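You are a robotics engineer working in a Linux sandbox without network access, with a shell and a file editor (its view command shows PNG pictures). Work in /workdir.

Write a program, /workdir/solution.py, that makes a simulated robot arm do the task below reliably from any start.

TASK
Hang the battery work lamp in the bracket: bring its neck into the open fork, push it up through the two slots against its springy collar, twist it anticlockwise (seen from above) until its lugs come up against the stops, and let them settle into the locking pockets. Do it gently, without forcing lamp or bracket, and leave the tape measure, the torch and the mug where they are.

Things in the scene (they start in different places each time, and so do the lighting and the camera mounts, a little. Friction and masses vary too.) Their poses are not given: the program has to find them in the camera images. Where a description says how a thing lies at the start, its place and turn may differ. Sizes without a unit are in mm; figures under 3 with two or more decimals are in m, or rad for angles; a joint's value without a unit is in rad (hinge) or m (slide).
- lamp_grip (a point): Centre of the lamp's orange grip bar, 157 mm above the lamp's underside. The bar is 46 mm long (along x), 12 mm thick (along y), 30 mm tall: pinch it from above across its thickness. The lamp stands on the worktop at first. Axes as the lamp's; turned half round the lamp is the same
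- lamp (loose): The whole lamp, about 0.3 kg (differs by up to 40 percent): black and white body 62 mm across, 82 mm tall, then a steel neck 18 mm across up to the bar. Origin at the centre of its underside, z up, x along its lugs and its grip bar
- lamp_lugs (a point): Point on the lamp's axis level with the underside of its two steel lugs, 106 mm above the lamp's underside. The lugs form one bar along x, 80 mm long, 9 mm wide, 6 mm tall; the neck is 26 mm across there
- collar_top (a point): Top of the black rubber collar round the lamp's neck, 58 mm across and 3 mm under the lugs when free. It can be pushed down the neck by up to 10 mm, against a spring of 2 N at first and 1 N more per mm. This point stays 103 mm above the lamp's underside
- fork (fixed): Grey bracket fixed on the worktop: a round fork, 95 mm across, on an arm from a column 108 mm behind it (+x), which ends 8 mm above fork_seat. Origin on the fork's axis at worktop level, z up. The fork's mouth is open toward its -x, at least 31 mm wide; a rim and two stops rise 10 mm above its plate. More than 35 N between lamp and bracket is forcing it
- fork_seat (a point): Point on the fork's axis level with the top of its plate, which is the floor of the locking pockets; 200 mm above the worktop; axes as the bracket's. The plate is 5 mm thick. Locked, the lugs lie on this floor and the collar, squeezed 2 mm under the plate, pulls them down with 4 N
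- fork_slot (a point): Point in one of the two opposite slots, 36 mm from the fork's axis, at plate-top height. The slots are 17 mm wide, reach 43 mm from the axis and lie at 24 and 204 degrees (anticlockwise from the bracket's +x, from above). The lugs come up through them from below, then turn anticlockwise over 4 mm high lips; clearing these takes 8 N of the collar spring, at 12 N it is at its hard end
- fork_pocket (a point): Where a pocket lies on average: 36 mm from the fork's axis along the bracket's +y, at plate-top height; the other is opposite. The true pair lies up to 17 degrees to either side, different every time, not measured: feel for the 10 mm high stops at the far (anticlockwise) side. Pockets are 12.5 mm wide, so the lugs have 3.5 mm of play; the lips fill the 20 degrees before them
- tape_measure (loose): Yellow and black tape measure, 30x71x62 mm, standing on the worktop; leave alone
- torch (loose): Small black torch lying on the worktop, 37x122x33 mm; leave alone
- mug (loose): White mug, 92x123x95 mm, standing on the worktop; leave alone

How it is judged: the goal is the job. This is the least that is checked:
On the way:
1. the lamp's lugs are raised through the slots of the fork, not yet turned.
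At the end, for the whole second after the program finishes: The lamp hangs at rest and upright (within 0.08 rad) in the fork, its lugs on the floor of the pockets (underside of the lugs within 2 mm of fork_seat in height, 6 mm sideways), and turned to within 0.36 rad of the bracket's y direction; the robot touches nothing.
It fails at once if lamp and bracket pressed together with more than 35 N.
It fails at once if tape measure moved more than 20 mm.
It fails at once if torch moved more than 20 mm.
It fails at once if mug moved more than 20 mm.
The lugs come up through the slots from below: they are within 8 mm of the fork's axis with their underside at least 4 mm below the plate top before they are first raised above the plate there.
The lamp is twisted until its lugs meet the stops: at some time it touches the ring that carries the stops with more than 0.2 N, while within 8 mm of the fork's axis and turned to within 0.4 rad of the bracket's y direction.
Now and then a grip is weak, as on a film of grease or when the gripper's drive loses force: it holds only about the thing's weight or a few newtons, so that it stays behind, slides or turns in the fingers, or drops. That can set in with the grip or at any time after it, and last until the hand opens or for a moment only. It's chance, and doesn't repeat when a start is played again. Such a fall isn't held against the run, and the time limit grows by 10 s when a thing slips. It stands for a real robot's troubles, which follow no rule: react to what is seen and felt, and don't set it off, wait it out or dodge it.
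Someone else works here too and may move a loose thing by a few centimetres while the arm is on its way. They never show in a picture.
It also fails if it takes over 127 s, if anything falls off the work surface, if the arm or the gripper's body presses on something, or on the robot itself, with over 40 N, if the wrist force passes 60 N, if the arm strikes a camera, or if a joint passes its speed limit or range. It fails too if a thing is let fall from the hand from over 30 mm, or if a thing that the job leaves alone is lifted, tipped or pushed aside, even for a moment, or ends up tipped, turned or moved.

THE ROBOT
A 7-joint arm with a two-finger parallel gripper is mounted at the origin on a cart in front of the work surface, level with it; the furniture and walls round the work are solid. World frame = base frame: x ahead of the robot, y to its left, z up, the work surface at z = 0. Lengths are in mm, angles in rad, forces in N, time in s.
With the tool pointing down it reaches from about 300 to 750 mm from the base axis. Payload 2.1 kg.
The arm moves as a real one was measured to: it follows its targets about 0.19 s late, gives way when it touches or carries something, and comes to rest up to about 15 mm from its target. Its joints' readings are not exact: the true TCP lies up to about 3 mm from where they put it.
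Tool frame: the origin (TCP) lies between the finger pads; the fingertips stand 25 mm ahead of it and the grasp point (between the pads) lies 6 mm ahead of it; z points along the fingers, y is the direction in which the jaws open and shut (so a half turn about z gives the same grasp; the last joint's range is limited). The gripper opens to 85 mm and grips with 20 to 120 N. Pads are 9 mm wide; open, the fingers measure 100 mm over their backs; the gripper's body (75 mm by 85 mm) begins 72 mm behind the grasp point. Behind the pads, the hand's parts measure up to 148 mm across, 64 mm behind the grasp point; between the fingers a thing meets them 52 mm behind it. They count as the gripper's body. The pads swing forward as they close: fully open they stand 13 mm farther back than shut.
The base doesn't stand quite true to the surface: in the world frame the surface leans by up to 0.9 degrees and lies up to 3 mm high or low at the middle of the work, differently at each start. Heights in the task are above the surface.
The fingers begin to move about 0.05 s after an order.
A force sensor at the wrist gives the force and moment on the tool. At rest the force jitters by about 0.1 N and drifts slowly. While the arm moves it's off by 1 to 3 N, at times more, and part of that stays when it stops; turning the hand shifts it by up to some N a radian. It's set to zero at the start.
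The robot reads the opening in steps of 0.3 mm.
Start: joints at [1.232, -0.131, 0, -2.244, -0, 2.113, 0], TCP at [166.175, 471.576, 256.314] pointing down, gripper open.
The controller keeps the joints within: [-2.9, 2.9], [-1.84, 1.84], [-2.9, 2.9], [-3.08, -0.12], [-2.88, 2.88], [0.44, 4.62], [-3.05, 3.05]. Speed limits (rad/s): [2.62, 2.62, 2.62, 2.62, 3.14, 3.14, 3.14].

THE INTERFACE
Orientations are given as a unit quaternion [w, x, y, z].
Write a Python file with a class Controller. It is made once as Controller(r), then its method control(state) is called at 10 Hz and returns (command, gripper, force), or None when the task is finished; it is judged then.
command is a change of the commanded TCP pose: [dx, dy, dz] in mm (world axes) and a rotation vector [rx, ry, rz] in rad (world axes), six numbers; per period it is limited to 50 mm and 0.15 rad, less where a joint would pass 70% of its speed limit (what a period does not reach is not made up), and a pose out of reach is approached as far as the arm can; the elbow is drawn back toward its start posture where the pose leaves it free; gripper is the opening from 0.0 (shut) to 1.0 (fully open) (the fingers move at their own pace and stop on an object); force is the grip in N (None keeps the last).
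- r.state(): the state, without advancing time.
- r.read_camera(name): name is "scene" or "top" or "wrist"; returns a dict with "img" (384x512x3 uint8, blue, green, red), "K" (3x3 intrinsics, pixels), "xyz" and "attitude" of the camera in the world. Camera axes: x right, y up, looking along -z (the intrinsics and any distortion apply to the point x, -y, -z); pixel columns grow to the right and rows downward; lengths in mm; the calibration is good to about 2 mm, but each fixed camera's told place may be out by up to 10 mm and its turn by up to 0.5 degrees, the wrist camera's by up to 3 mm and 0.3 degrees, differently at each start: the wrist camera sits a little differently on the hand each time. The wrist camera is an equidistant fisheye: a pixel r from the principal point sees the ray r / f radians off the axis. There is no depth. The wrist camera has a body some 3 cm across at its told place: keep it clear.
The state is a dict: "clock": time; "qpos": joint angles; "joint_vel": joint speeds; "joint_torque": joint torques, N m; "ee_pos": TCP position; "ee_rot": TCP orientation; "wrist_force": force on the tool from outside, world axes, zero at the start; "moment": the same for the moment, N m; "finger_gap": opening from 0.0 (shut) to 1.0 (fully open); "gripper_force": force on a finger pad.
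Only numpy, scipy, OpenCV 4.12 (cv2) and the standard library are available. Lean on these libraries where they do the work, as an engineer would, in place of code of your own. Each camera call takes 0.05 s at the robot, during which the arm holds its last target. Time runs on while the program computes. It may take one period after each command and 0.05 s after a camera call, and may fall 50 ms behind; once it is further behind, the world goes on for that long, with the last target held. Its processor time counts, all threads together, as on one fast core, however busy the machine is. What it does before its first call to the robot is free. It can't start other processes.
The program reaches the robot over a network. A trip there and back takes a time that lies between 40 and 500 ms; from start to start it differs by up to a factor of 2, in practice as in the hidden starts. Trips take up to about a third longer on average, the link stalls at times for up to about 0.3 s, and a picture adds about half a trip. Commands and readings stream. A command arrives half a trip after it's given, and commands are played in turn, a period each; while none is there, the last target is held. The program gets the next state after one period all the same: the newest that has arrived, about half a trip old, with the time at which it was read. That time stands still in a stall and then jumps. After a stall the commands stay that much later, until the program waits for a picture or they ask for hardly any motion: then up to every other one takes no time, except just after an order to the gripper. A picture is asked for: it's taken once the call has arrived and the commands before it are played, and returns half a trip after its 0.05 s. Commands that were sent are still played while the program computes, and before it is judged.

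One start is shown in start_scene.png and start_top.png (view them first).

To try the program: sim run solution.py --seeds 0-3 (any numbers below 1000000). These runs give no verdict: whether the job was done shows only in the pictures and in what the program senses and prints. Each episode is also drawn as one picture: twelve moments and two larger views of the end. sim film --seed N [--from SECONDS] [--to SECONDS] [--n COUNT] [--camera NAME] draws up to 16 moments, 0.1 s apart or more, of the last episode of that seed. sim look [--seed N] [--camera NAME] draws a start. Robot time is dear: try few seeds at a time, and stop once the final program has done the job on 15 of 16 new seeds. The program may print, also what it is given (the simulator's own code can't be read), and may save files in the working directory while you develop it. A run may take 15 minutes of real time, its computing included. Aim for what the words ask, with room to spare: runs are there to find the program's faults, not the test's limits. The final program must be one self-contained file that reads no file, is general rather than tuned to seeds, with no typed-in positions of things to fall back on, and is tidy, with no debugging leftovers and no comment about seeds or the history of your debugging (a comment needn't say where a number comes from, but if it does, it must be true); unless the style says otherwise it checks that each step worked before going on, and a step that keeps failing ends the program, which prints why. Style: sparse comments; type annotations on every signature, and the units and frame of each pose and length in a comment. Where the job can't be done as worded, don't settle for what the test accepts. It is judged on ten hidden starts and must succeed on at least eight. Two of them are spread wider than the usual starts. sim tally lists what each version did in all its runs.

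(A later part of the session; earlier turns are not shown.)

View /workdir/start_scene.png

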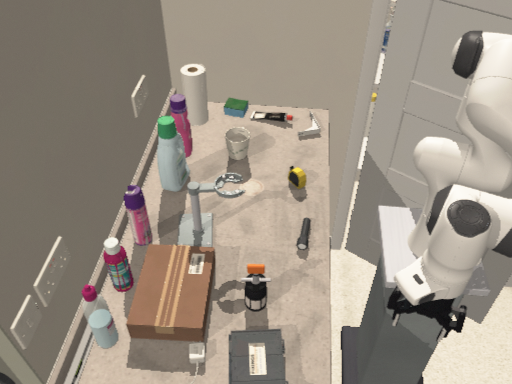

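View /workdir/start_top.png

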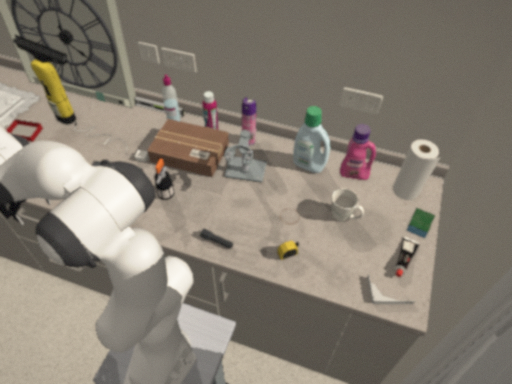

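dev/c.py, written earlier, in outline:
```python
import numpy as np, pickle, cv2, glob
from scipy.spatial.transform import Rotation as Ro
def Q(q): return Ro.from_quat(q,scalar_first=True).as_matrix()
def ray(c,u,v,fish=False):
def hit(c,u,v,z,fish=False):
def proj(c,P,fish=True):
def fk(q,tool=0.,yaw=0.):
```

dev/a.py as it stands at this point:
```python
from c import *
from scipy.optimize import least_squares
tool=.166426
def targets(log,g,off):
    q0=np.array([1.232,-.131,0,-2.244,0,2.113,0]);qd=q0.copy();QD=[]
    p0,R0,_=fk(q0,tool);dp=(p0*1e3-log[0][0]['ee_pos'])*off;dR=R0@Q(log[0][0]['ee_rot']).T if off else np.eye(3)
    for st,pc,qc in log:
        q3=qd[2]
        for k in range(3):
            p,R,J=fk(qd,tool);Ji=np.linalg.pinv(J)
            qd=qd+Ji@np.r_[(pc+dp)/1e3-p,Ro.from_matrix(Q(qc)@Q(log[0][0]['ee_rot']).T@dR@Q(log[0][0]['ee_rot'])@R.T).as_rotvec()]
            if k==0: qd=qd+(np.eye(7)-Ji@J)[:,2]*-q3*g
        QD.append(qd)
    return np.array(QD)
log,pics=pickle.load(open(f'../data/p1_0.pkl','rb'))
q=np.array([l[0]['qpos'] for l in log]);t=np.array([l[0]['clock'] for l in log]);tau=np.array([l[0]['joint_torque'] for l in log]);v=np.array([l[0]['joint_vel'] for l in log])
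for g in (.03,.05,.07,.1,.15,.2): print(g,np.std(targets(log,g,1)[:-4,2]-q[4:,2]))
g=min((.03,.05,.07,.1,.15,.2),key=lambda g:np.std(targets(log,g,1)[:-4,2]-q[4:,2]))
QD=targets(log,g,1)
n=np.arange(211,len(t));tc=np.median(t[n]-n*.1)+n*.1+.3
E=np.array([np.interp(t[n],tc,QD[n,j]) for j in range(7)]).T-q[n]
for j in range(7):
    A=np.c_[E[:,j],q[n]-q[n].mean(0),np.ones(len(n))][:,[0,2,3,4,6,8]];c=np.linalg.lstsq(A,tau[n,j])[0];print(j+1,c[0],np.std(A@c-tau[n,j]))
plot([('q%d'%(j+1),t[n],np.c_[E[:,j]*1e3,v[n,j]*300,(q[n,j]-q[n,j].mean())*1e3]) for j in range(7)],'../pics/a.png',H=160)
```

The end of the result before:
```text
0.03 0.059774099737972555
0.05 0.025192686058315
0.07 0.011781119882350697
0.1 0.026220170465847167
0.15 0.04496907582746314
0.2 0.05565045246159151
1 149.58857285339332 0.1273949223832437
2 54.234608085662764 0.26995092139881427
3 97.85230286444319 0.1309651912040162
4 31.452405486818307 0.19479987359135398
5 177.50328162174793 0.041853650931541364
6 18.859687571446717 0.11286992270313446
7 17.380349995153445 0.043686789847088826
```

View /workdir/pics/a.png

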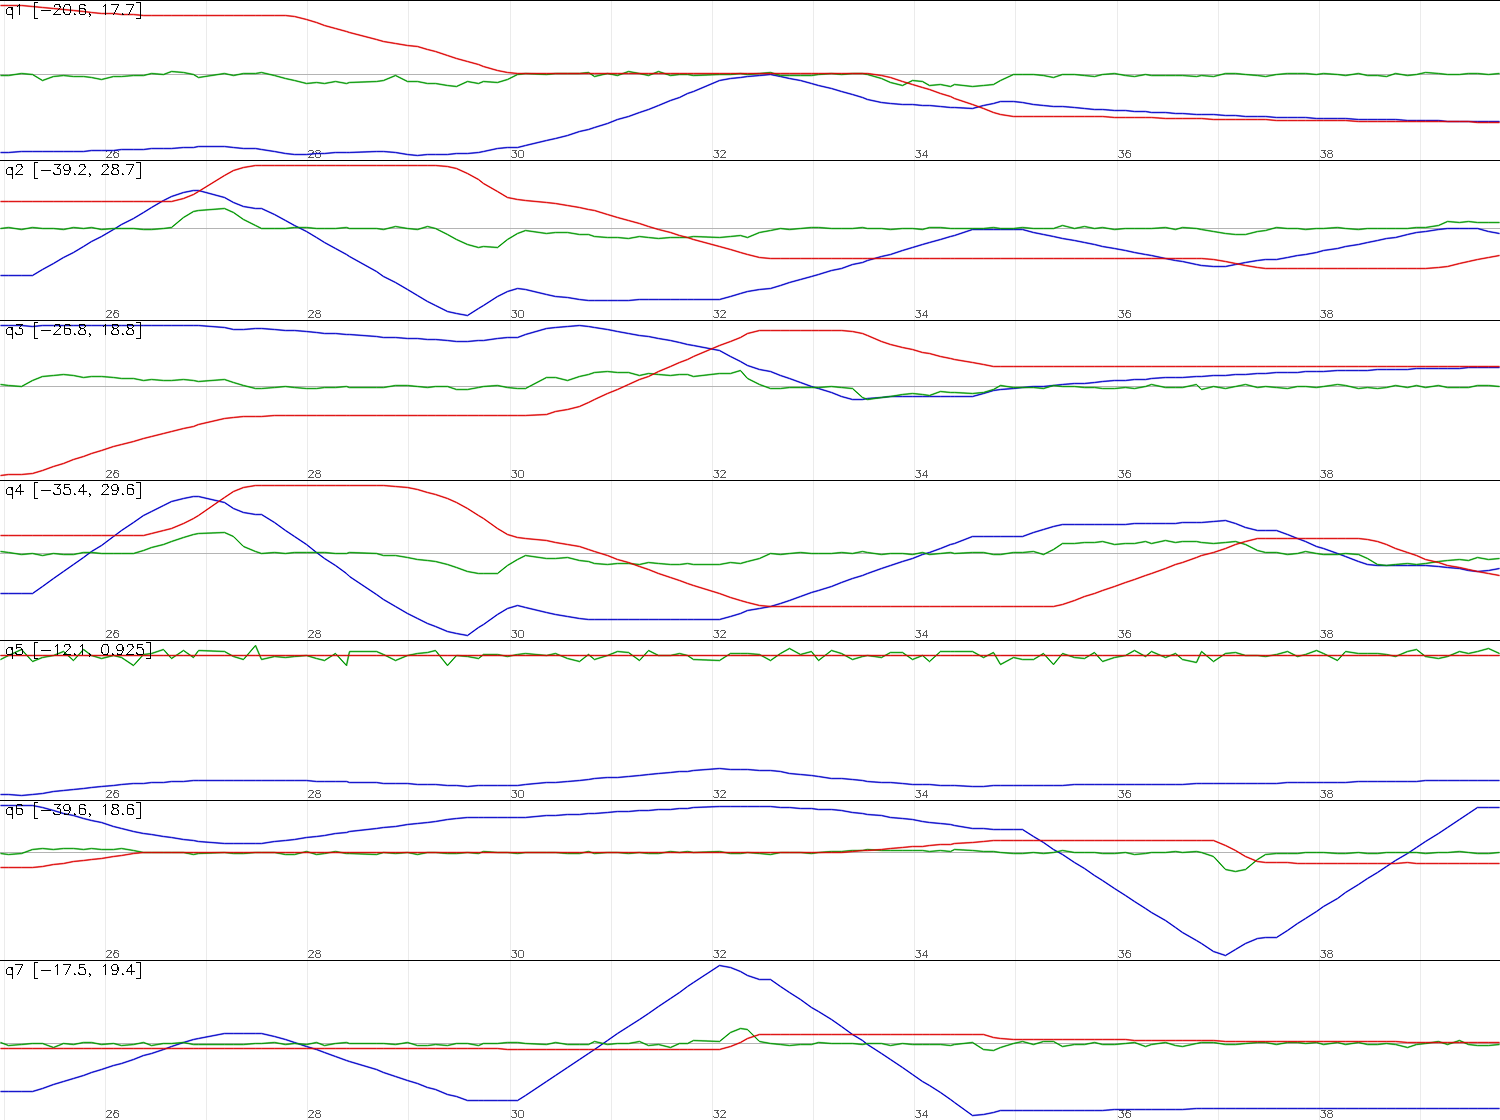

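```bash
cd /workdir/dev; sed -n '1,/return np.array(QD)/p' a.py > fit.py; cat >> fit.py <<'E'
log,pics=pickle.load(open(f'../data/p1_0.pkl','rb'))
q=np.array([l[0]['qpos'] for l in log]);t=np.array([l[0]['clock'] for l in log])
G=(.05,.07,.09);QDs=np.array([targets(log,g,1) for g in G])
n=np.arange(211,len(t));base=np.median(t[n]-n*.1)
Kq=np.array([40,30,50,25,35,25,10.]);Dq=np.array([4,6,5,5,3,2,1.]);M=np.diag([1.6,2,1.5,1.1,.15,.15,.1]);M[0,2]=M[2,0]=1.2;M[1,3]=M[3,1]=-.8
J=fk(q[280],tool)[2];Jv=J[:3].T@J[:3];Jw=J[3:].T@J[3:];dt=.02;ts=np.arange(t[211],t[-1]+dt,dt)
def sim(X):
    B=len(X);K=np.diag(Kq)+X[:,0,None,None]*100*Jv+X[:,1,None,None]*10*Jw;D=np.diag(Dq)*X[:,20,None,None]+X[:,2,None,None]*10*Jv+X[:,21,None,None]*Jw
    f=np.abs(X[:,3:10]);b=X[:,10:17]
    qd=np.array([[np.interp(ts,base+n*.1+x[17]*.1,(QDs[1]+(QDs[2]-QDs[0])*x[18])[n,j]) for j in range(7)] for x in X])
    A=M/dt+D+K*dt;qq=np.tile(q[211],(B,1));v=qq*0;out=[]
    for k in range(len(ts)):
        r=np.einsum('bij,bj->bi',K,qd[:,:,k]-qq)+b+v@M/dt
        for _ in range(6):
            for j in range(7):
                u=r[:,j]-(A[:,j]*v).sum(1)+A[:,j,j]*v[:,j];v[:,j]=(u-np.clip(u,-f[:,j],f[:,j]))/A[:,j,j]
        qq=qq+v*dt;out.append(qq)
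    return (np.array(out)[np.round((t[n]-ts[0])/dt).astype(int)]-q[n][:,None]).transpose(1,0,2)*1e3
x0=np.r_[3.5,1.5,3.7,1.3,1.2,1.1,1.4,1.2,1.1,.3,np.zeros(7),2.5,0,0,1,2]
def res(X): return np.c_[sim(X).reshape(len(X),-1),(X-x0)*2]
def jac(x):
    r=res(np.vstack([x+np.eye(len(x))*.02,x-np.eye(len(x))*.02]));return (r[:len(x)]-r[len(x):]).T/.04
s=least_squares(lambda x:res(x[None])[0],x0,jac,max_nfev=40);x=s.x
print('Kx',x[:3],'f',x[3:10],'b',x[10:17],x[17:]);e=sim(x[None])[0];print(e.std(0))
plot([('q%d'%(j+1),t[n],np.c_[q[n,j]*1e3,q[n,j]*1e3+e[:,j]]) for j in range(7)],'../pics/a.png',H=110,W=1000)
E
OMP_NUM_THREADS=1 python3 fit.py
```

View /workdir/pics/a.png

```text
Kx [2.556 1.153 3.431] f [1.171 0.78  0.666 0.553 1.2   0.828 0.268] b [-0.129  0.935  0.176 -0.612 -0.     0.021  0.057] [ 4.484 -0.047  0.     1.591  1.915]
[0.552 0.699 0.621 1.646 0.001 0.329 0.116]
```

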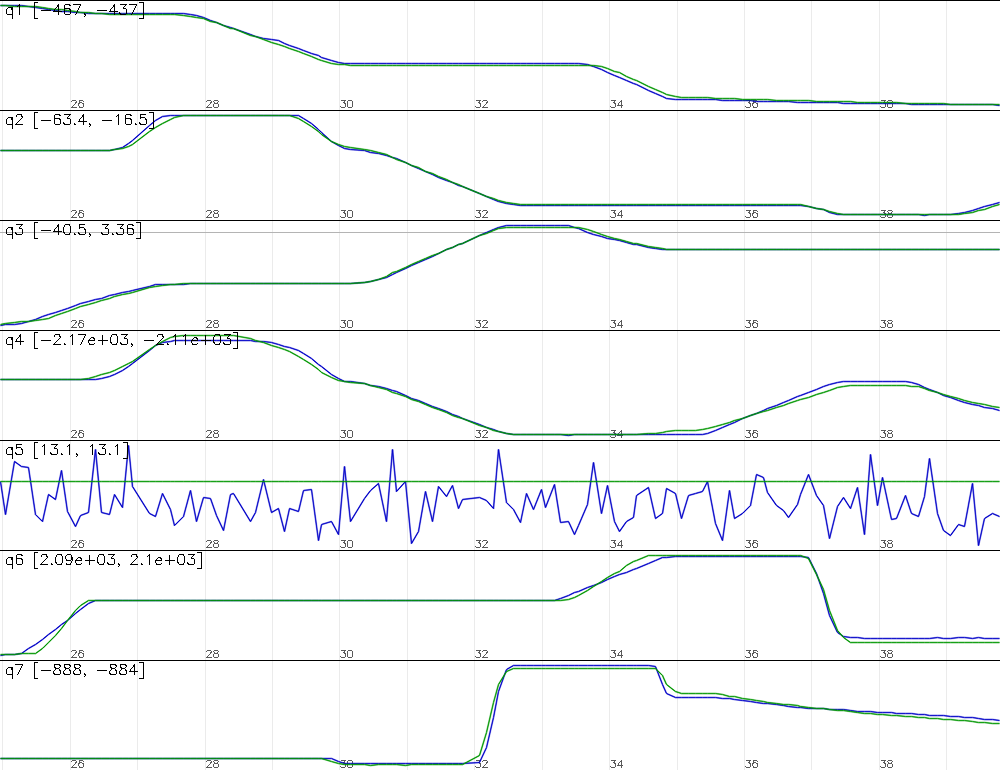

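```bash
cd /workdir/dev; cat > sur.py <<'E'
from c import *
tool=.166426
Kq=np.array([40,30,50,25,35,25,10.]);Dq=np.array([4,6,5,5,3,2,1.])*1.6;M=np.diag([1.6,2,1.5,1.1,.15,.15,.1]);M[0,2]=M[2,0]=1.2;M[1,3]=M[3,1]=-.8
Kx=np.array([256]*3+[11.5]*3);Dx=np.array([34]*3+[1.9]*3)
F0=np.array([1.17,.78,.67,.55,1.0,.83,.27]);B0=np.array([-.1,.93,.15,-.6,0,0,.05])
def rv(R): return cv2.Rodrigues(R)[0].ravel()
def ex(v): return cv2.Rodrigues(np.array(v,float))[0]
class Sur:
    def __init__(s,seed,q=(0,.1,0,-2.0,0,2.1,-.4)):
        r=np.random.default_rng(seed);s.qd=np.array(q,float);s.q=s.qd+r.normal(0,.008,7);s.v=np.zeros(7);s.f=F0*r.uniform(.8,1.25,7);s.b=B0+r.normal(0,.15,7)*F0
        s.p,s.R,_=fk(s.qd,tool);s.queue=[np.zeros(6)]*int(r.integers(2,5))
    def step(s,d):
        s.queue.append(d);d=s.queue.pop(0);s.p=s.p+d[:3]/1e3;s.R=ex(d[3:])@s.R;old=s.qd
        for k in range(2):
            p,R,J=fk(s.qd,tool);Ji=np.linalg.pinv(J);s.qd=s.qd+Ji@np.r_[s.p-p,rv(s.R@R.T)]-(k==0)*(np.eye(7)-Ji@J)[:,2]*old[2]*.07
        J=fk(s.q,tool)[2];K=np.diag(Kq)+J.T*Kx@J;D=np.diag(Dq)+J.T*Dx@J;dt=.025;A=M/dt+D+K*dt;v=s.v
        for k in range(4):
            r=K@(old+(s.qd-old)*(k+1)/4-s.q)+s.b+M@v/dt
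            for _ in range(6):
                for j in range(7):
                    u=r[j]-A[j]@v+A[j,j]*v[j];v[j]=(u-min(max(u,-s.f[j]),s.f[j]))/A[j,j]
            s.q=s.q+v*dt
def trial(seed,ff,ki,w,dith=0,dead=.3,lag=5):
    S=Sur(seed);p0,R0=S.p*1e3,S.R;path=[np.zeros(6)]
    for d,n in (([0]*6,25),([80,10,0,0,0,0],30),([0]*6,12),([0,0,24,0,0,0],30),([0]*6,10),([0,0,0,0,0,1.2],40),([0,0,-6,0,0,0],10),([0]*6,10),([2,-2,0,0,0,0],3),([0]*6,20)):
        a=path[-1];path+=[a+np.array(d)*(1-np.cos(np.pi*(i+1)/n))/2 for i in range(n)]
    cmd=np.zeros(6);I=np.zeros(6);s=np.zeros(7);prev=np.zeros(6);E=[];sc=np.array([1e3]*3+[1]*3);pc,Rc=p0,R0
    for i,r in enumerate(path):
        p,R,J=fk(S.q,tool);ro=path[max(i-lag,0)];e=np.r_[p0+ro[:3]-p*1e3,rv(ex(ro[3:])@R0@R.T)];E.append(e)
        vv=(path[max(i-lag+2,0) if i-lag+2<len(path) else -1]-path[max(i-lag-2,0)])/2
        db=np.array([dead]*3+[dead/150]*3)+np.abs(vv)
        I=I+ki*(e-np.clip(e,-db,db))
        dq=np.linalg.pinv(J)@((r+I-prev)/sc);prev=r+I;s=np.clip(s+dq/w,-1,1)
        K=np.diag(Kq)+J.T*Kx@J
        off=I+sc*(J@np.linalg.solve(K,F0*(ff*s+dith*(-1)**i*np.array([1,-1,1,1,1,1,1]))-B0))
        pn,Rn=p0+r[:3]+off[:3],ex(off[3:])@ex(r[3:])@R0
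        S.step(np.r_[pn-pc,rv(Rn@Rc.T)]);pc,Rc=pn,Rn
    return np.array(E)
def ev(a):
    E=np.array([trial(s,*a) for s in range(10)]);L=E[...,:3]+np.cross(E[...,3:],[0,0,-55]);h=np.hypot(L[...,0],L[...,1])
    return '%s settle %.1f | rise %.1f/%.1f twist %.1f z %.1f | step %.1f tilt %.0f'%(a,np.linalg.norm(E[:,20,:3],axis=1).mean(),h[:,75:105].max(1).mean(),h[:,75:105].max(),h[:,108:148].max(1).mean(),np.abs(L[:,108:148,2]).max(1).mean(),h[:,-8].mean(),1e3*np.linalg.norm(E[:,75:148,3:5],axis=2).max(1).mean())
if __name__=='__main__':
    from multiprocessing import Pool
    A=[(0,.12,1),(0,.2,1)]+[(ff,ki,w) for ff in (.7,.85,1.) for ki in (.06,.12) for w in (.0003,.001,.003)]+[(0,.12,1,d) for d in (1,1.5,2)]+[(.5,.12,.001,d) for d in (.5,1)]
    for l in Pool(4).map(ev,A): print(l)
E
OMP_NUM_THREADS=1 python3 sur.py
```

```text
(0, 0.12, 1) settle 1.7 | rise 2.4/3.5 twist 5.1 z 1.0 | step 4.4 tilt 10
(0, 0.2, 1) settle 2.6 | rise 2.9/4.3 twist 3.8 z 1.7 | step 2.0 tilt 13
(0.7, 0.06, 0.0003) settle 1.1 | rise 1.0/1.8 twist 1.7 z 1.3 | step 2.4 tilt 5
(0.7, 0.06, 0.001) settle 1.4 | rise 1.0/1.8 twist 1.7 z 1.3 | step 2.4 tilt 5
(0.7, 0.06, 0.003) settle 1.2 | rise 1.2/1.9 twist 1.8 z 1.3 | step 2.9 tilt 5
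(0.7, 0.12, 0.0003) settle 1.5 | rise 1.2/2.5 twist 1.9 z 0.9 | step 2.1 tilt 5
(0.7, 0.12, 0.001) settle 1.9 | rise 1.2/2.7 twist 1.6 z 0.8 | step 1.4 tilt 5
(0.7, 0.12, 0.003) settle 2.3 | rise 1.4/2.7 twist 1.5 z 0.9 | step 1.7 tilt 5
(0.85, 0.06, 0.0003) settle 1.1 | rise 0.8/1.4 twist 0.8 z 0.9 | step 2.2 tilt 4
(0.85, 0.06, 0.001) settle 1.6 | rise 0.8/1.4 twist 0.9 z 0.9 | step 1.9 tilt 4
(0.85, 0.06, 0.003) settle 1.3 | rise 1.1/1.8 twist 1.2 z 0.8 | step 2.5 tilt 4
(0.85, 0.12, 0.0003) settle 1.4 | rise 0.9/2.2 twist 0.8 z 0.6 | step 2.6 tilt 4
(0.85, 0.12, 0.001) settle 1.8 | rise 1.0/2.1 twist 1.0 z 0.6 | step 1.1 tilt 4
(0.85, 0.12, 0.003) settle 2.3 | rise 1.2/2.1 twist 1.2 z 0.7 | step 1.4 tilt 4
(1.0, 0.06, 0.0003) settle 1.5 | rise 0.9/2.1 twist 0.9 z 0.8 | step 2.3 tilt 4
(1.0, 0.06, 0.001) settle 1.8 | rise 0.9/1.5 twist 1.1 z 0.8 | step 1.4 tilt 3
(1.0, 0.06, 0.003) settle 1.6 | rise 1.2/2.2 twist 1.8 z 0.8 | step 2.4 tilt 4
(1.0, 0.12, 0.0003) settle 1.2 | rise 0.9/1.9 twist 1.2 z 0.8 | step 3.0 tilt 4
(1.0, 0.12, 0.001) settle 2.1 | rise 1.1/2.2 twist 1.3 z 0.8 | step 1.4 tilt 4
(1.0, 0.12, 0.003) settle 2.3 | rise 1.5/2.8 twist 1.9 z 1.0 | step 1.4 tilt 4
(0, 0.12, 1, 1) settle 2.0 | rise 3.2/4.0 twist 3.4 z 2.3 | step 1.0 tilt 9
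(0, 0.12, 1, 1.5) settle 2.1 | rise 3.1/4.1 twist 3.1 z 2.2 | step 0.5 tilt 9
(0, 0.12, 1, 2) settle 2.1 | rise 2.8/4.2 twist 2.6 z 2.2 | step 0.8 tilt 8
(0.5, 0.12, 0.001, 0.5) settle 1.9 | rise 2.1/3.0 twist 1.7 z 1.2 | step 1.8 tilt 5
(0.5, 0.12, 0.001, 1) settle 2.2 | rise 2.1/3.6 twist 1.7 z 1.4 | step 1.9 tilt 5
```

```bash
cd /workdir/dev; cat > vis.py <<'E'
"""Hang the work lamp in the bayonet fork of its bracket.

Units are mm, rad, N, N m and s. A Pose is a 4x4 transform (translation in mm)
from a thing's own frame to the world frame, unless its comment names another.
"""
from collections import deque
from typing import Any, Callable, Generator, NamedTuple, Optional

import cv2
import numpy as np
from numpy.typing import ArrayLike
from scipy.ndimage import gaussian_filter1d, map_coordinates
from scipy.optimize import least_squares
from scipy.spatial.transform import Rotation

Array = np.ndarray
Pose = np.ndarray
Command = tuple[Array, float, float]
Steps = Generator[Command, None, Any]


# ---------------------------------------------------------------- geometry

def pose(xyz: ArrayLike = (0, 0, 0), rotvec: ArrayLike = (0, 0, 0)) -> Pose:
    # xyz (mm) and rotvec (rad) in the parent frame.
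    result = np.eye(4)
    result[:3, :3] = Rotation.from_rotvec(rotvec).as_matrix()
    result[:3, 3] = xyz
    return result


def level(x: float = 0, y: float = 0, z: float = 0, yaw: float = 0) -> Pose:
    # x, y, z (mm) and yaw (rad) in the parent frame.
    return pose((x, y, z), (0, 0, yaw))


def yaw_of(frame: Pose) -> float:
    return float(np.arctan2(frame[1, 0], frame[0, 0]))


def transform(frame: Pose, points: ArrayLike) -> Array:
    # Points (mm) from the frame to its parent.
    return np.asarray(points) @ frame[:3, :3].T + frame[:3, 3]


def difference(goal: Pose, start: Pose) -> Array:
    # Shift (mm) and rotation vector (rad), in the parent's axes.
    turn = Rotation.from_matrix(goal[:3, :3] @ start[:3, :3].T)
    return np.r_[goal[:3, 3] - start[:3, 3], turn.as_rotvec()]


def displaced(start: Pose, change: Array) -> Pose:
    # change: shift (mm) and rotation vector (rad), in the parent's axes.
    result = pose(rotvec=change[3:]) @ start
    result[:3, 3] = start[:3, 3] + change[:3]
    return result


def reported_pose(xyz: Array, quaternion: Array) -> Pose:
    # xyz (mm) and quaternion (w, x, y, z) in the world frame.
    return pose(xyz, Rotation.from_quat(np.roll(quaternion, -1)).as_rotvec())


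# ------------------------------------------------------------------ shapes
# A solid is the convex hull of an Nx3 array; all in mm, in its owner's frame.

def prism(outline: ArrayLike, bottom: float, top: float) -> Array:
    return np.array([(x, y, z) for z in (bottom, top) for x, y in outline], float)


def block(xs: ArrayLike, ys: ArrayLike, zs: ArrayLike) -> Array:
    return prism([(x, y) for x in xs for y in ys], *zs)


def arc(radius: float, degrees: ArrayLike = range(0, 360, 15)) -> Array:
    angles = np.radians(degrees)
    return radius * np.c_[np.cos(angles), np.sin(angles)]


def ring(radii: ArrayLike, degrees: ArrayLike, zs: ArrayLike) -> list[Array]:
    cuts = np.linspace(*degrees, int(np.ptp(degrees) / 12) + 2)
    return [prism(np.vstack([arc(radius, ends) for radius in radii]), *zs)
            for ends in zip(cuts, cuts[1:])]


def rounded_block(size: ArrayLike, radius: float) -> Array:
    corners = block(*[(radius - side / 2, side / 2 - radius) for side in size])
    ball = Rotation.create_group("I").apply((0.2, 0.4, 0.8 ** 0.5)) * radius
    return (corners[:, None] + ball).reshape(-1, 3)


class Shape(NamedTuple):
    solids: list[Array]
    screens: list[Array]  # solids of another colour, which only hide edges


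def bracket(ro=47.5, ri=21.5, aw=14, az=199, cr=18, cz=188, x0=50, x1=150, by=60, bz=8, ty=15.5) -> Shape:
  return Shape(
    solids=[*ring((43, ro), (-142, 143), (-5, 10)),
            *ring((ri, 44), (-144, 6), (-5, 0)),
            *ring((ri, 44), (42, 144), (-5, 0)),
            block((-41, -15), (ty, 26), (-5, 0)),
            block((45, 108), (-aw, aw), (-12, az-200)),
            prism(arc(cr) + (108, 0), cz-200, 8),
            block((x0, x1), (-by, by), (-200, bz-200))],
    screens=[prism(arc(14) + (108, 0), -192, -12)])
BRACKET=bracket()
BAR = Shape(solids=[rounded_block((46, 12, 30), 3.0)], screens=[])


# -------------------------------------------------------------- perception

class View(NamedTuple):
    image: Array
    intrinsics: Array
    camera: Pose  # x right, y down, z ahead
    fisheye: bool

    def project(self, points: Array) -> Array:
        # World points (mm) to pixels (column, row).
        local = transform(np.linalg.inv(self.camera), points)
        radius = np.hypot(local[..., 0], local[..., 1]) + 1e-9
        depth = local[..., 2]
        scale = np.arctan2(radius, depth) / radius if self.fisheye else 1 / depth
        flat = local[..., :2] * scale[..., None]
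        return flat * np.diag(self.intrinsics)[:2] + self.intrinsics[:2, 2]

    def remounted(self, mount: Pose) -> "View":
        # mount: the true camera in the frame of the told one.
        return self._replace(camera=self.camera @ mount)


def sample(image: Array, pixels: Array, outside: float = 0) -> Array:
    return map_coordinates(image, [pixels[..., 1], pixels[..., 0]], order=1, cval=outside)


def greyness(image: Array) -> Array:
    """About 0 on the warm worktop and 1 on the bracket, in light and in shadow."""
    blue, _, red = cv2.split(cv2.GaussianBlur(image.astype(np.float32), (0, 0), 0.5) + 3)
    warmth = np.log(red / blue)
    lit = np.maximum(red, blue) > 45
    worktop = np.median(warmth[lit & (warmth > np.percentile(warmth[lit], 30))])
    return np.where(lit, np.clip((worktop - warmth) / 0.18, -0.2, 1.2), 0.5).astype(np.float32)


def orangeness(image: Array) -> Array:
    """About 1 on the grip bar and 0 elsewhere."""
    hue, saturation, value = cv2.split(cv2.cvtColor(image.astype(np.float32), cv2.COLOR_BGR2HSV))
    return (np.clip((saturation - 0.55) / 0.25, 0, 1) * np.clip((value - 40) / 60, 0, 1)
            * np.clip((17 - np.abs(hue - 26)) / 5, 0, 1))


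def plan_grid(centre: ArrayLike, reach: ArrayLike, cell: float) -> Array:
    # World x, y (mm) of cells `cell` mm wide, up to `reach` mm from the centre.
    axes = [middle + cell * np.arange(-(half // cell), half // cell + 1)
            for middle, half in zip(centre, reach)]
    return np.dstack(np.meshgrid(*axes))


def plan_view(view: View, colour: Array, grid: Array, height: float) -> Array:
    # The colour map as it lies in the plane at a world height (mm).
    return sample(colour, view.project(np.dstack([grid, np.full(grid.shape[:2], height)])))


def fill_hulls(hulls: list[Array], size: tuple[int, int]) -> Array:
    mask = np.zeros(size, np.float32)
    for pixels in hulls:
        cv2.fillConvexPoly(mask, cv2.convexHull(np.int32(pixels * 16)), 1, shift=4)
    return mask


def search_bracket(views: list[View], grid: Array, yaws: Array) -> tuple[Pose, float]:
    """Best fork seat pose on the grid, and its contrast with the surroundings (0 to 1)."""
    cell = grid[0, 1, 0] - grid[0, 0, 0]  # mm
    half = int(180 / cell)
    colours = [greyness(view.image) for view in views]
    layers = [(solids, np.mean([plan_view(view, colour, grid, height)
                                for view, colour in zip(views, colours)], axis=0))
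              for solids, height in ((BRACKET.solids[:-1], 200), (BRACKET.solids[-1:], 5))]
    scores = np.zeros((len(yaws), *grid.shape[:2]), np.float32)
    for score, yaw in zip(scores, yaws):
        turn = level(yaw=yaw)
        for solids, plan in layers:
            inside = fill_hulls([transform(turn, solid)[:, :2] / cell + half for solid in solids],
                                (2 * half + 1, 2 * half + 1))
            around = cv2.dilate(inside, None, iterations=round(12 / cell)) - inside
            score += cv2.filter2D(plan, -1, inside / inside.sum() - around / around.sum(),
                                  borderType=cv2.BORDER_CONSTANT) / len(layers)
    best, row, column = np.unravel_index(scores.argmax(), scores.shape)
    return level(*grid[row, column], 200, yaws[best]), float(scores.max())


def outline(view: View, shape: Shape, place: Pose) -> tuple[Array, Array]:
    """Points on the silhouette (mm, shape's frame) and their outward normals in the image."""
    hulls = [view.project(transform(place, solid)) for solid in shape.solids + shape.screens]
    points, normals = [], []
    for solid, pixels in zip(shape.solids, hulls):
        order = cv2.convexHull(np.float32(pixels), returnPoints=False).ravel()
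        order = np.r_[order, order[0]]
        edges = np.diff(pixels[order], axis=0)
        lengths = np.linalg.norm(edges, axis=1)
        along = np.r_[0, np.cumsum(lengths)]
        stations = np.arange(1, along[-1], 3.0)
        points.append(np.transpose([np.interp(stations, along, axis) for axis in solid[order].T]))
        index = np.searchsorted(along, stations) - 1
        normals.append(edges[index, ::-1] * (1, -1) / lengths[index, None])
    points, normals = np.vstack(points), np.vstack(normals)
    beyond = view.project(transform(place, points)) + 2.5 * normals
    free = sample(fill_hulls(hulls, view.image.shape[:2]), beyond, outside=1) < 0.05
    return points[free], normals[free]


class Edges(NamedTuple):
    points: Array  # mm, shape's frame
    normals: Array
    pixels: Array
    sought: int


def find_edges(view: View, colour: Array, shape: Shape, place: Pose, reach: float) -> Edges:
    """Where the colour falls off, within `reach` pixels of the expected silhouette."""
    points, normals = outline(view, shape, place)
    offsets = np.arange(-reach - 2, reach + 2.1, 0.2)
    lines = view.project(transform(place, points))[:, None] + offsets[:, None] * normals[:, None]
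    fall = -gaussian_filter1d(sample(colour, lines), 4, order=1)[:, 10:-10] / 0.2
    pixels = lines[np.arange(len(points)), fall.argmax(axis=1) + 10]
    sharp = fall.max(axis=1) > 0.21
    return Edges(points[sharp], normals[sharp], pixels[sharp], len(points))


class Fit(NamedTuple):
    place: Pose
    mount: Pose  # the true camera in the frame of the views' one
    support: float  # share of the silhouette found where the fit puts it


def fit_shape(views: list[View], colour_of: Callable[[Array], Array], shape: Shape,
              guess: Pose, doubt: ArrayLike, mount_doubt: ArrayLike = (0,) * 6) -> Fit:
    """Fit a silhouette. Doubts are standard deviations (3 mm, 3 rad) in the own frames."""
    colours = [colour_of(view.image) for view in views]
    scales = np.r_[doubt, mount_doubt]

    def unpack(unknowns: Array) -> tuple[Pose, Pose]:
        shift, turn, mount_shift, mount_turn = (unknowns * scales).reshape(4, 3)
        return guess @ pose(shift, turn), pose(mount_shift, mount_turn)

    def misses(unknowns: Array) -> Array:
        place, mount = unpack(unknowns)
        return np.concatenate([
            np.sum((view.remounted(mount).project(transform(place, edges.points)) - edges.pixels)
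                   * edges.normals, axis=1) for view, edges in zip(views, found)])

    def residuals(unknowns: Array, tolerance: float) -> Array:
        miss = misses(unknowns)
        return np.r_[0.5 * miss / np.hypot(1, miss / tolerance), unknowns]

    solution = np.zeros(12)
    for reach in (14, 8, 4, 3):
        place, mount = unpack(solution)
        found = [find_edges(view.remounted(mount), colour, shape, place, reach)
                 for view, colour in zip(views, colours)]
        solution = least_squares(residuals, solution, args=(reach / 2.5,), ftol=1e-4, max_nfev=20).x
    sought = max(1, sum(edges.sought for edges in found))
    return Fit(*unpack(solution), float(np.sum(np.abs(misses(solution)) < 1.2) / sought))


def to_view(c,fish):
    return View(c['img'],c['K'],reported_pose(c['xyz'],c['attitude'])@pose(rotvec=(np.pi,0,0)),fish)
def show(T): return np.r_[T[:3,3],Rotation.from_matrix(T[:3,:3]).as_rotvec()*57.3]
def overlay(v,shape,place,z=4,half=(110,110),c=(0,0,0)):
    p,n=outline(v,shape,place);px=v.project(transform(place,p));m=v.project(transform(place,c))
    o=m-half;im=cv2.warpAffine(v.image,np.array([[z,0,-o[0]*z],[0,z,-o[1]*z]]),(2*half[0]*z,2*half[1]*z),flags=cv2.INTER_CUBIC)
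    for q in (px-o)*z: cv2.circle(im,(round(q[0]),round(q[1])),1,(0,255,0),-1)
    return im
E
cat > a.py <<'E'
from vis import *
import pickle,time
np.set_printoptions(precision=2,suppress=True,linewidth=160)
out=[]
for k in (0,1):
    log,pics=pickle.load(open(f'../data/p1_{k}.pkl','rb'));V=[to_view(p,p['name']=='wrist') for p in pics]
    for vs in (V[:1],V[1:2],V[:2]):
        t=time.process_time();g,s=search_bracket(vs,plan_grid((600,0),(350,650),4),np.radians(np.arange(-90,91,5)));print('coarse',show(g),s,time.process_time()-t)
    g,s=search_bracket(V[4:5],plan_grid(g[:2,3],(200,200),2),yaw_of(g)+np.radians(np.arange(-15,16,3)));print(show(g),s)
    for i in range(4,9):
        f=fit_shape([V[i]],greyness,BRACKET,g,(10,10,5,.01,.01,.1));print(i,show(f.place),f.support)
    for ids in ([4,7],[5,7],[7,8],[4,5,6,7,8]):
        t=time.process_time();f=fit_shape([V[i] for i in ids],greyness,BRACKET,g,(10,10,5,.01,.01,.1),(2,2,2,.003,.003,.003));print(ids,show(f.place),show(f.mount),f.support,time.process_time()-t)
    out.append(np.hstack([overlay(V[i].remounted(f.mount),BRACKET,f.place,c=(35,0,0),half=(125,115)) for i in (4,7)]))
    L=[level(535,283,157,.85),level(590,241,157,2.05)][k]
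    for ids in ([2],[3],[2,3]):
        b=fit_shape([V[i].remounted(f.mount) for i in ids],orangeness,BAR,L,(10,10,5,.01,.01,.2));print('bar',ids,show(b.place),b.support)
    cv2.imwrite(f'../pics/b{k}.png',np.hstack([overlay(V[i].remounted(f.mount),BAR,b.place,7,(50,50)) for i in (2,3)]))
cv2.imwrite('../pics/a.png',np.vstack(out));cv2.imwrite('../pics/b.png',np.vstack([cv2.imread(f'../pics/b{k}.png') for k in (0,1)]))
E
OMP_NUM_THREADS=1 python3 a.py
```

View /workdir/pics/a.png

View /workdir/pics/b.png

```text
coarse [ 840.   -168.    200.      0.      0.    -75.01] 0.4435931444168091 0.324198004
coarse [ 800. -196.  200.    0.    0.   -5.] 0.47000497579574585 0.27622671100000007
coarse [ 832. -152.  200.    0.    0.  -65.] 0.3420221209526062 0.3204917060000001
[ 632. -150.  200.    0.    0.  -65.] 0.2650364935398102
4 [ 620.46 -152.04  198.08    0.04   -0.    -59.23] 0.04895104895104895
5 [ 630.15 -150.77  199.08    0.05   -0.04  -63.04] 0.03333333333333333
6 [ 640.84 -137.97  202.63   -0.03    0.1   -69.48] 0.06007067137809187
7 [ 636.57 -128.04  204.63    0.06    0.1   -79.18] 0.10904255319148937
8 [ 637.02 -170.13  203.26   -0.07   -0.11  -61.64] 0.09187279151943463
[4, 7] [ 646.53 -131.82  196.46    0.65   -0.25  -78.42] [-1.05 -2.41 -1.24  0.16 -0.03 -0.02] 0.09770992366412214 0.15808730400000037
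[5, 7] [ 645.4  -131.03  197.15    0.67   -0.5   -78.31] [-1.09 -2.21 -1.02  0.16 -0.03 -0.01] 0.10428571428571429 0.1338153369999997
[7, 8] [ 634.83 -167.76  203.76   -0.28    0.05  -65.75] [-1.13 -1.03  0.36  0.02 -0.06 -0.02] 0.05997001499250375 0.1598913369999999
[4, 5, 6, 7, 8] [ 631.83 -140.95  199.7     0.19    0.02  -67.08] [-0.1  -0.99 -0.29  0.06 -0.    0.  ] 0.033480732785849655 0.3713028340000002
bar [2] [547.5  281.58 157.88   0.01   0.01  50.47] 0.7209302325581395
bar [3] [548.46 281.38 158.25  -0.03  -0.01  50.38] 0.6607142857142857
bar [2, 3] [547.31 281.06 161.06  -0.07  -0.03  50.18] 0.68
coarse [548.   4. 200.   0.   0.   0.] 0.568135678768158 0.326389668
coarse [540.   4. 200.   0.   0. -15.] 0.5045236349105835 0.30647218899999995
coarse [544.   4. 200.   0.   0.   0.] 0.4790728688240051 0.30833614200000037
[542. -10. 200.   0.   0.  -9.] 0.4731259047985077
4 [537.79  -9.48 200.6    0.02   0.48  -9.85] 0.5421686746987951
5 [537.93  -9.31 201.12   0.03   0.42  -9.55] 0.4647887323943662
6 [538.66  -9.85 200.9   -0.02   0.04  -9.22] 0.43416370106761565
7 [538.5   -6.76 200.98   0.25   0.81  -9.79] 0.5297805642633229
8 [535.86  -9.77 201.43  -0.14  -0.06 -10.24] 0.5373134328358209
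[4, 7] [536.69  -7.8  200.9    0.13   1.03  -9.75] [ 1.71 -1.15 -0.13  0.02 -0.01 -0.01] 0.5430579964850615 0.16648097099999948
[5, 7] [537.07  -7.75 201.35  -0.03   0.01  -9.54] [ 1.45 -0.96 -0.03  0.03  0.03  0.  ] 0.4563106796116505 0.160636899
[7, 8] [536.96  -7.92 201.44  -0.09  -0.2  -10.14] [ 1.45 -1.1  -0.03  0.06  0.03 -0.  ] 0.49516129032258066 0.17688623999999997
[4, 5, 6, 7, 8] [537.02  -8.03 201.43   3.11  -3.12  -9.74] [ 1.72 -0.38  0.27  0.24 -0.04 -0.13] 0.5214088397790055 0.272647525
bar [2] [585.95 223.47 154.88  -0.01  -0.03 120.17] 0.9767441860465116
bar [3] [579.5  235.08 154.85  -0.06  -0.08 120.28] 0.47368421052631576
bar [2, 3] [586.45 223.29 154.11  -0.1   -0.16 120.6 ] 0.93
```

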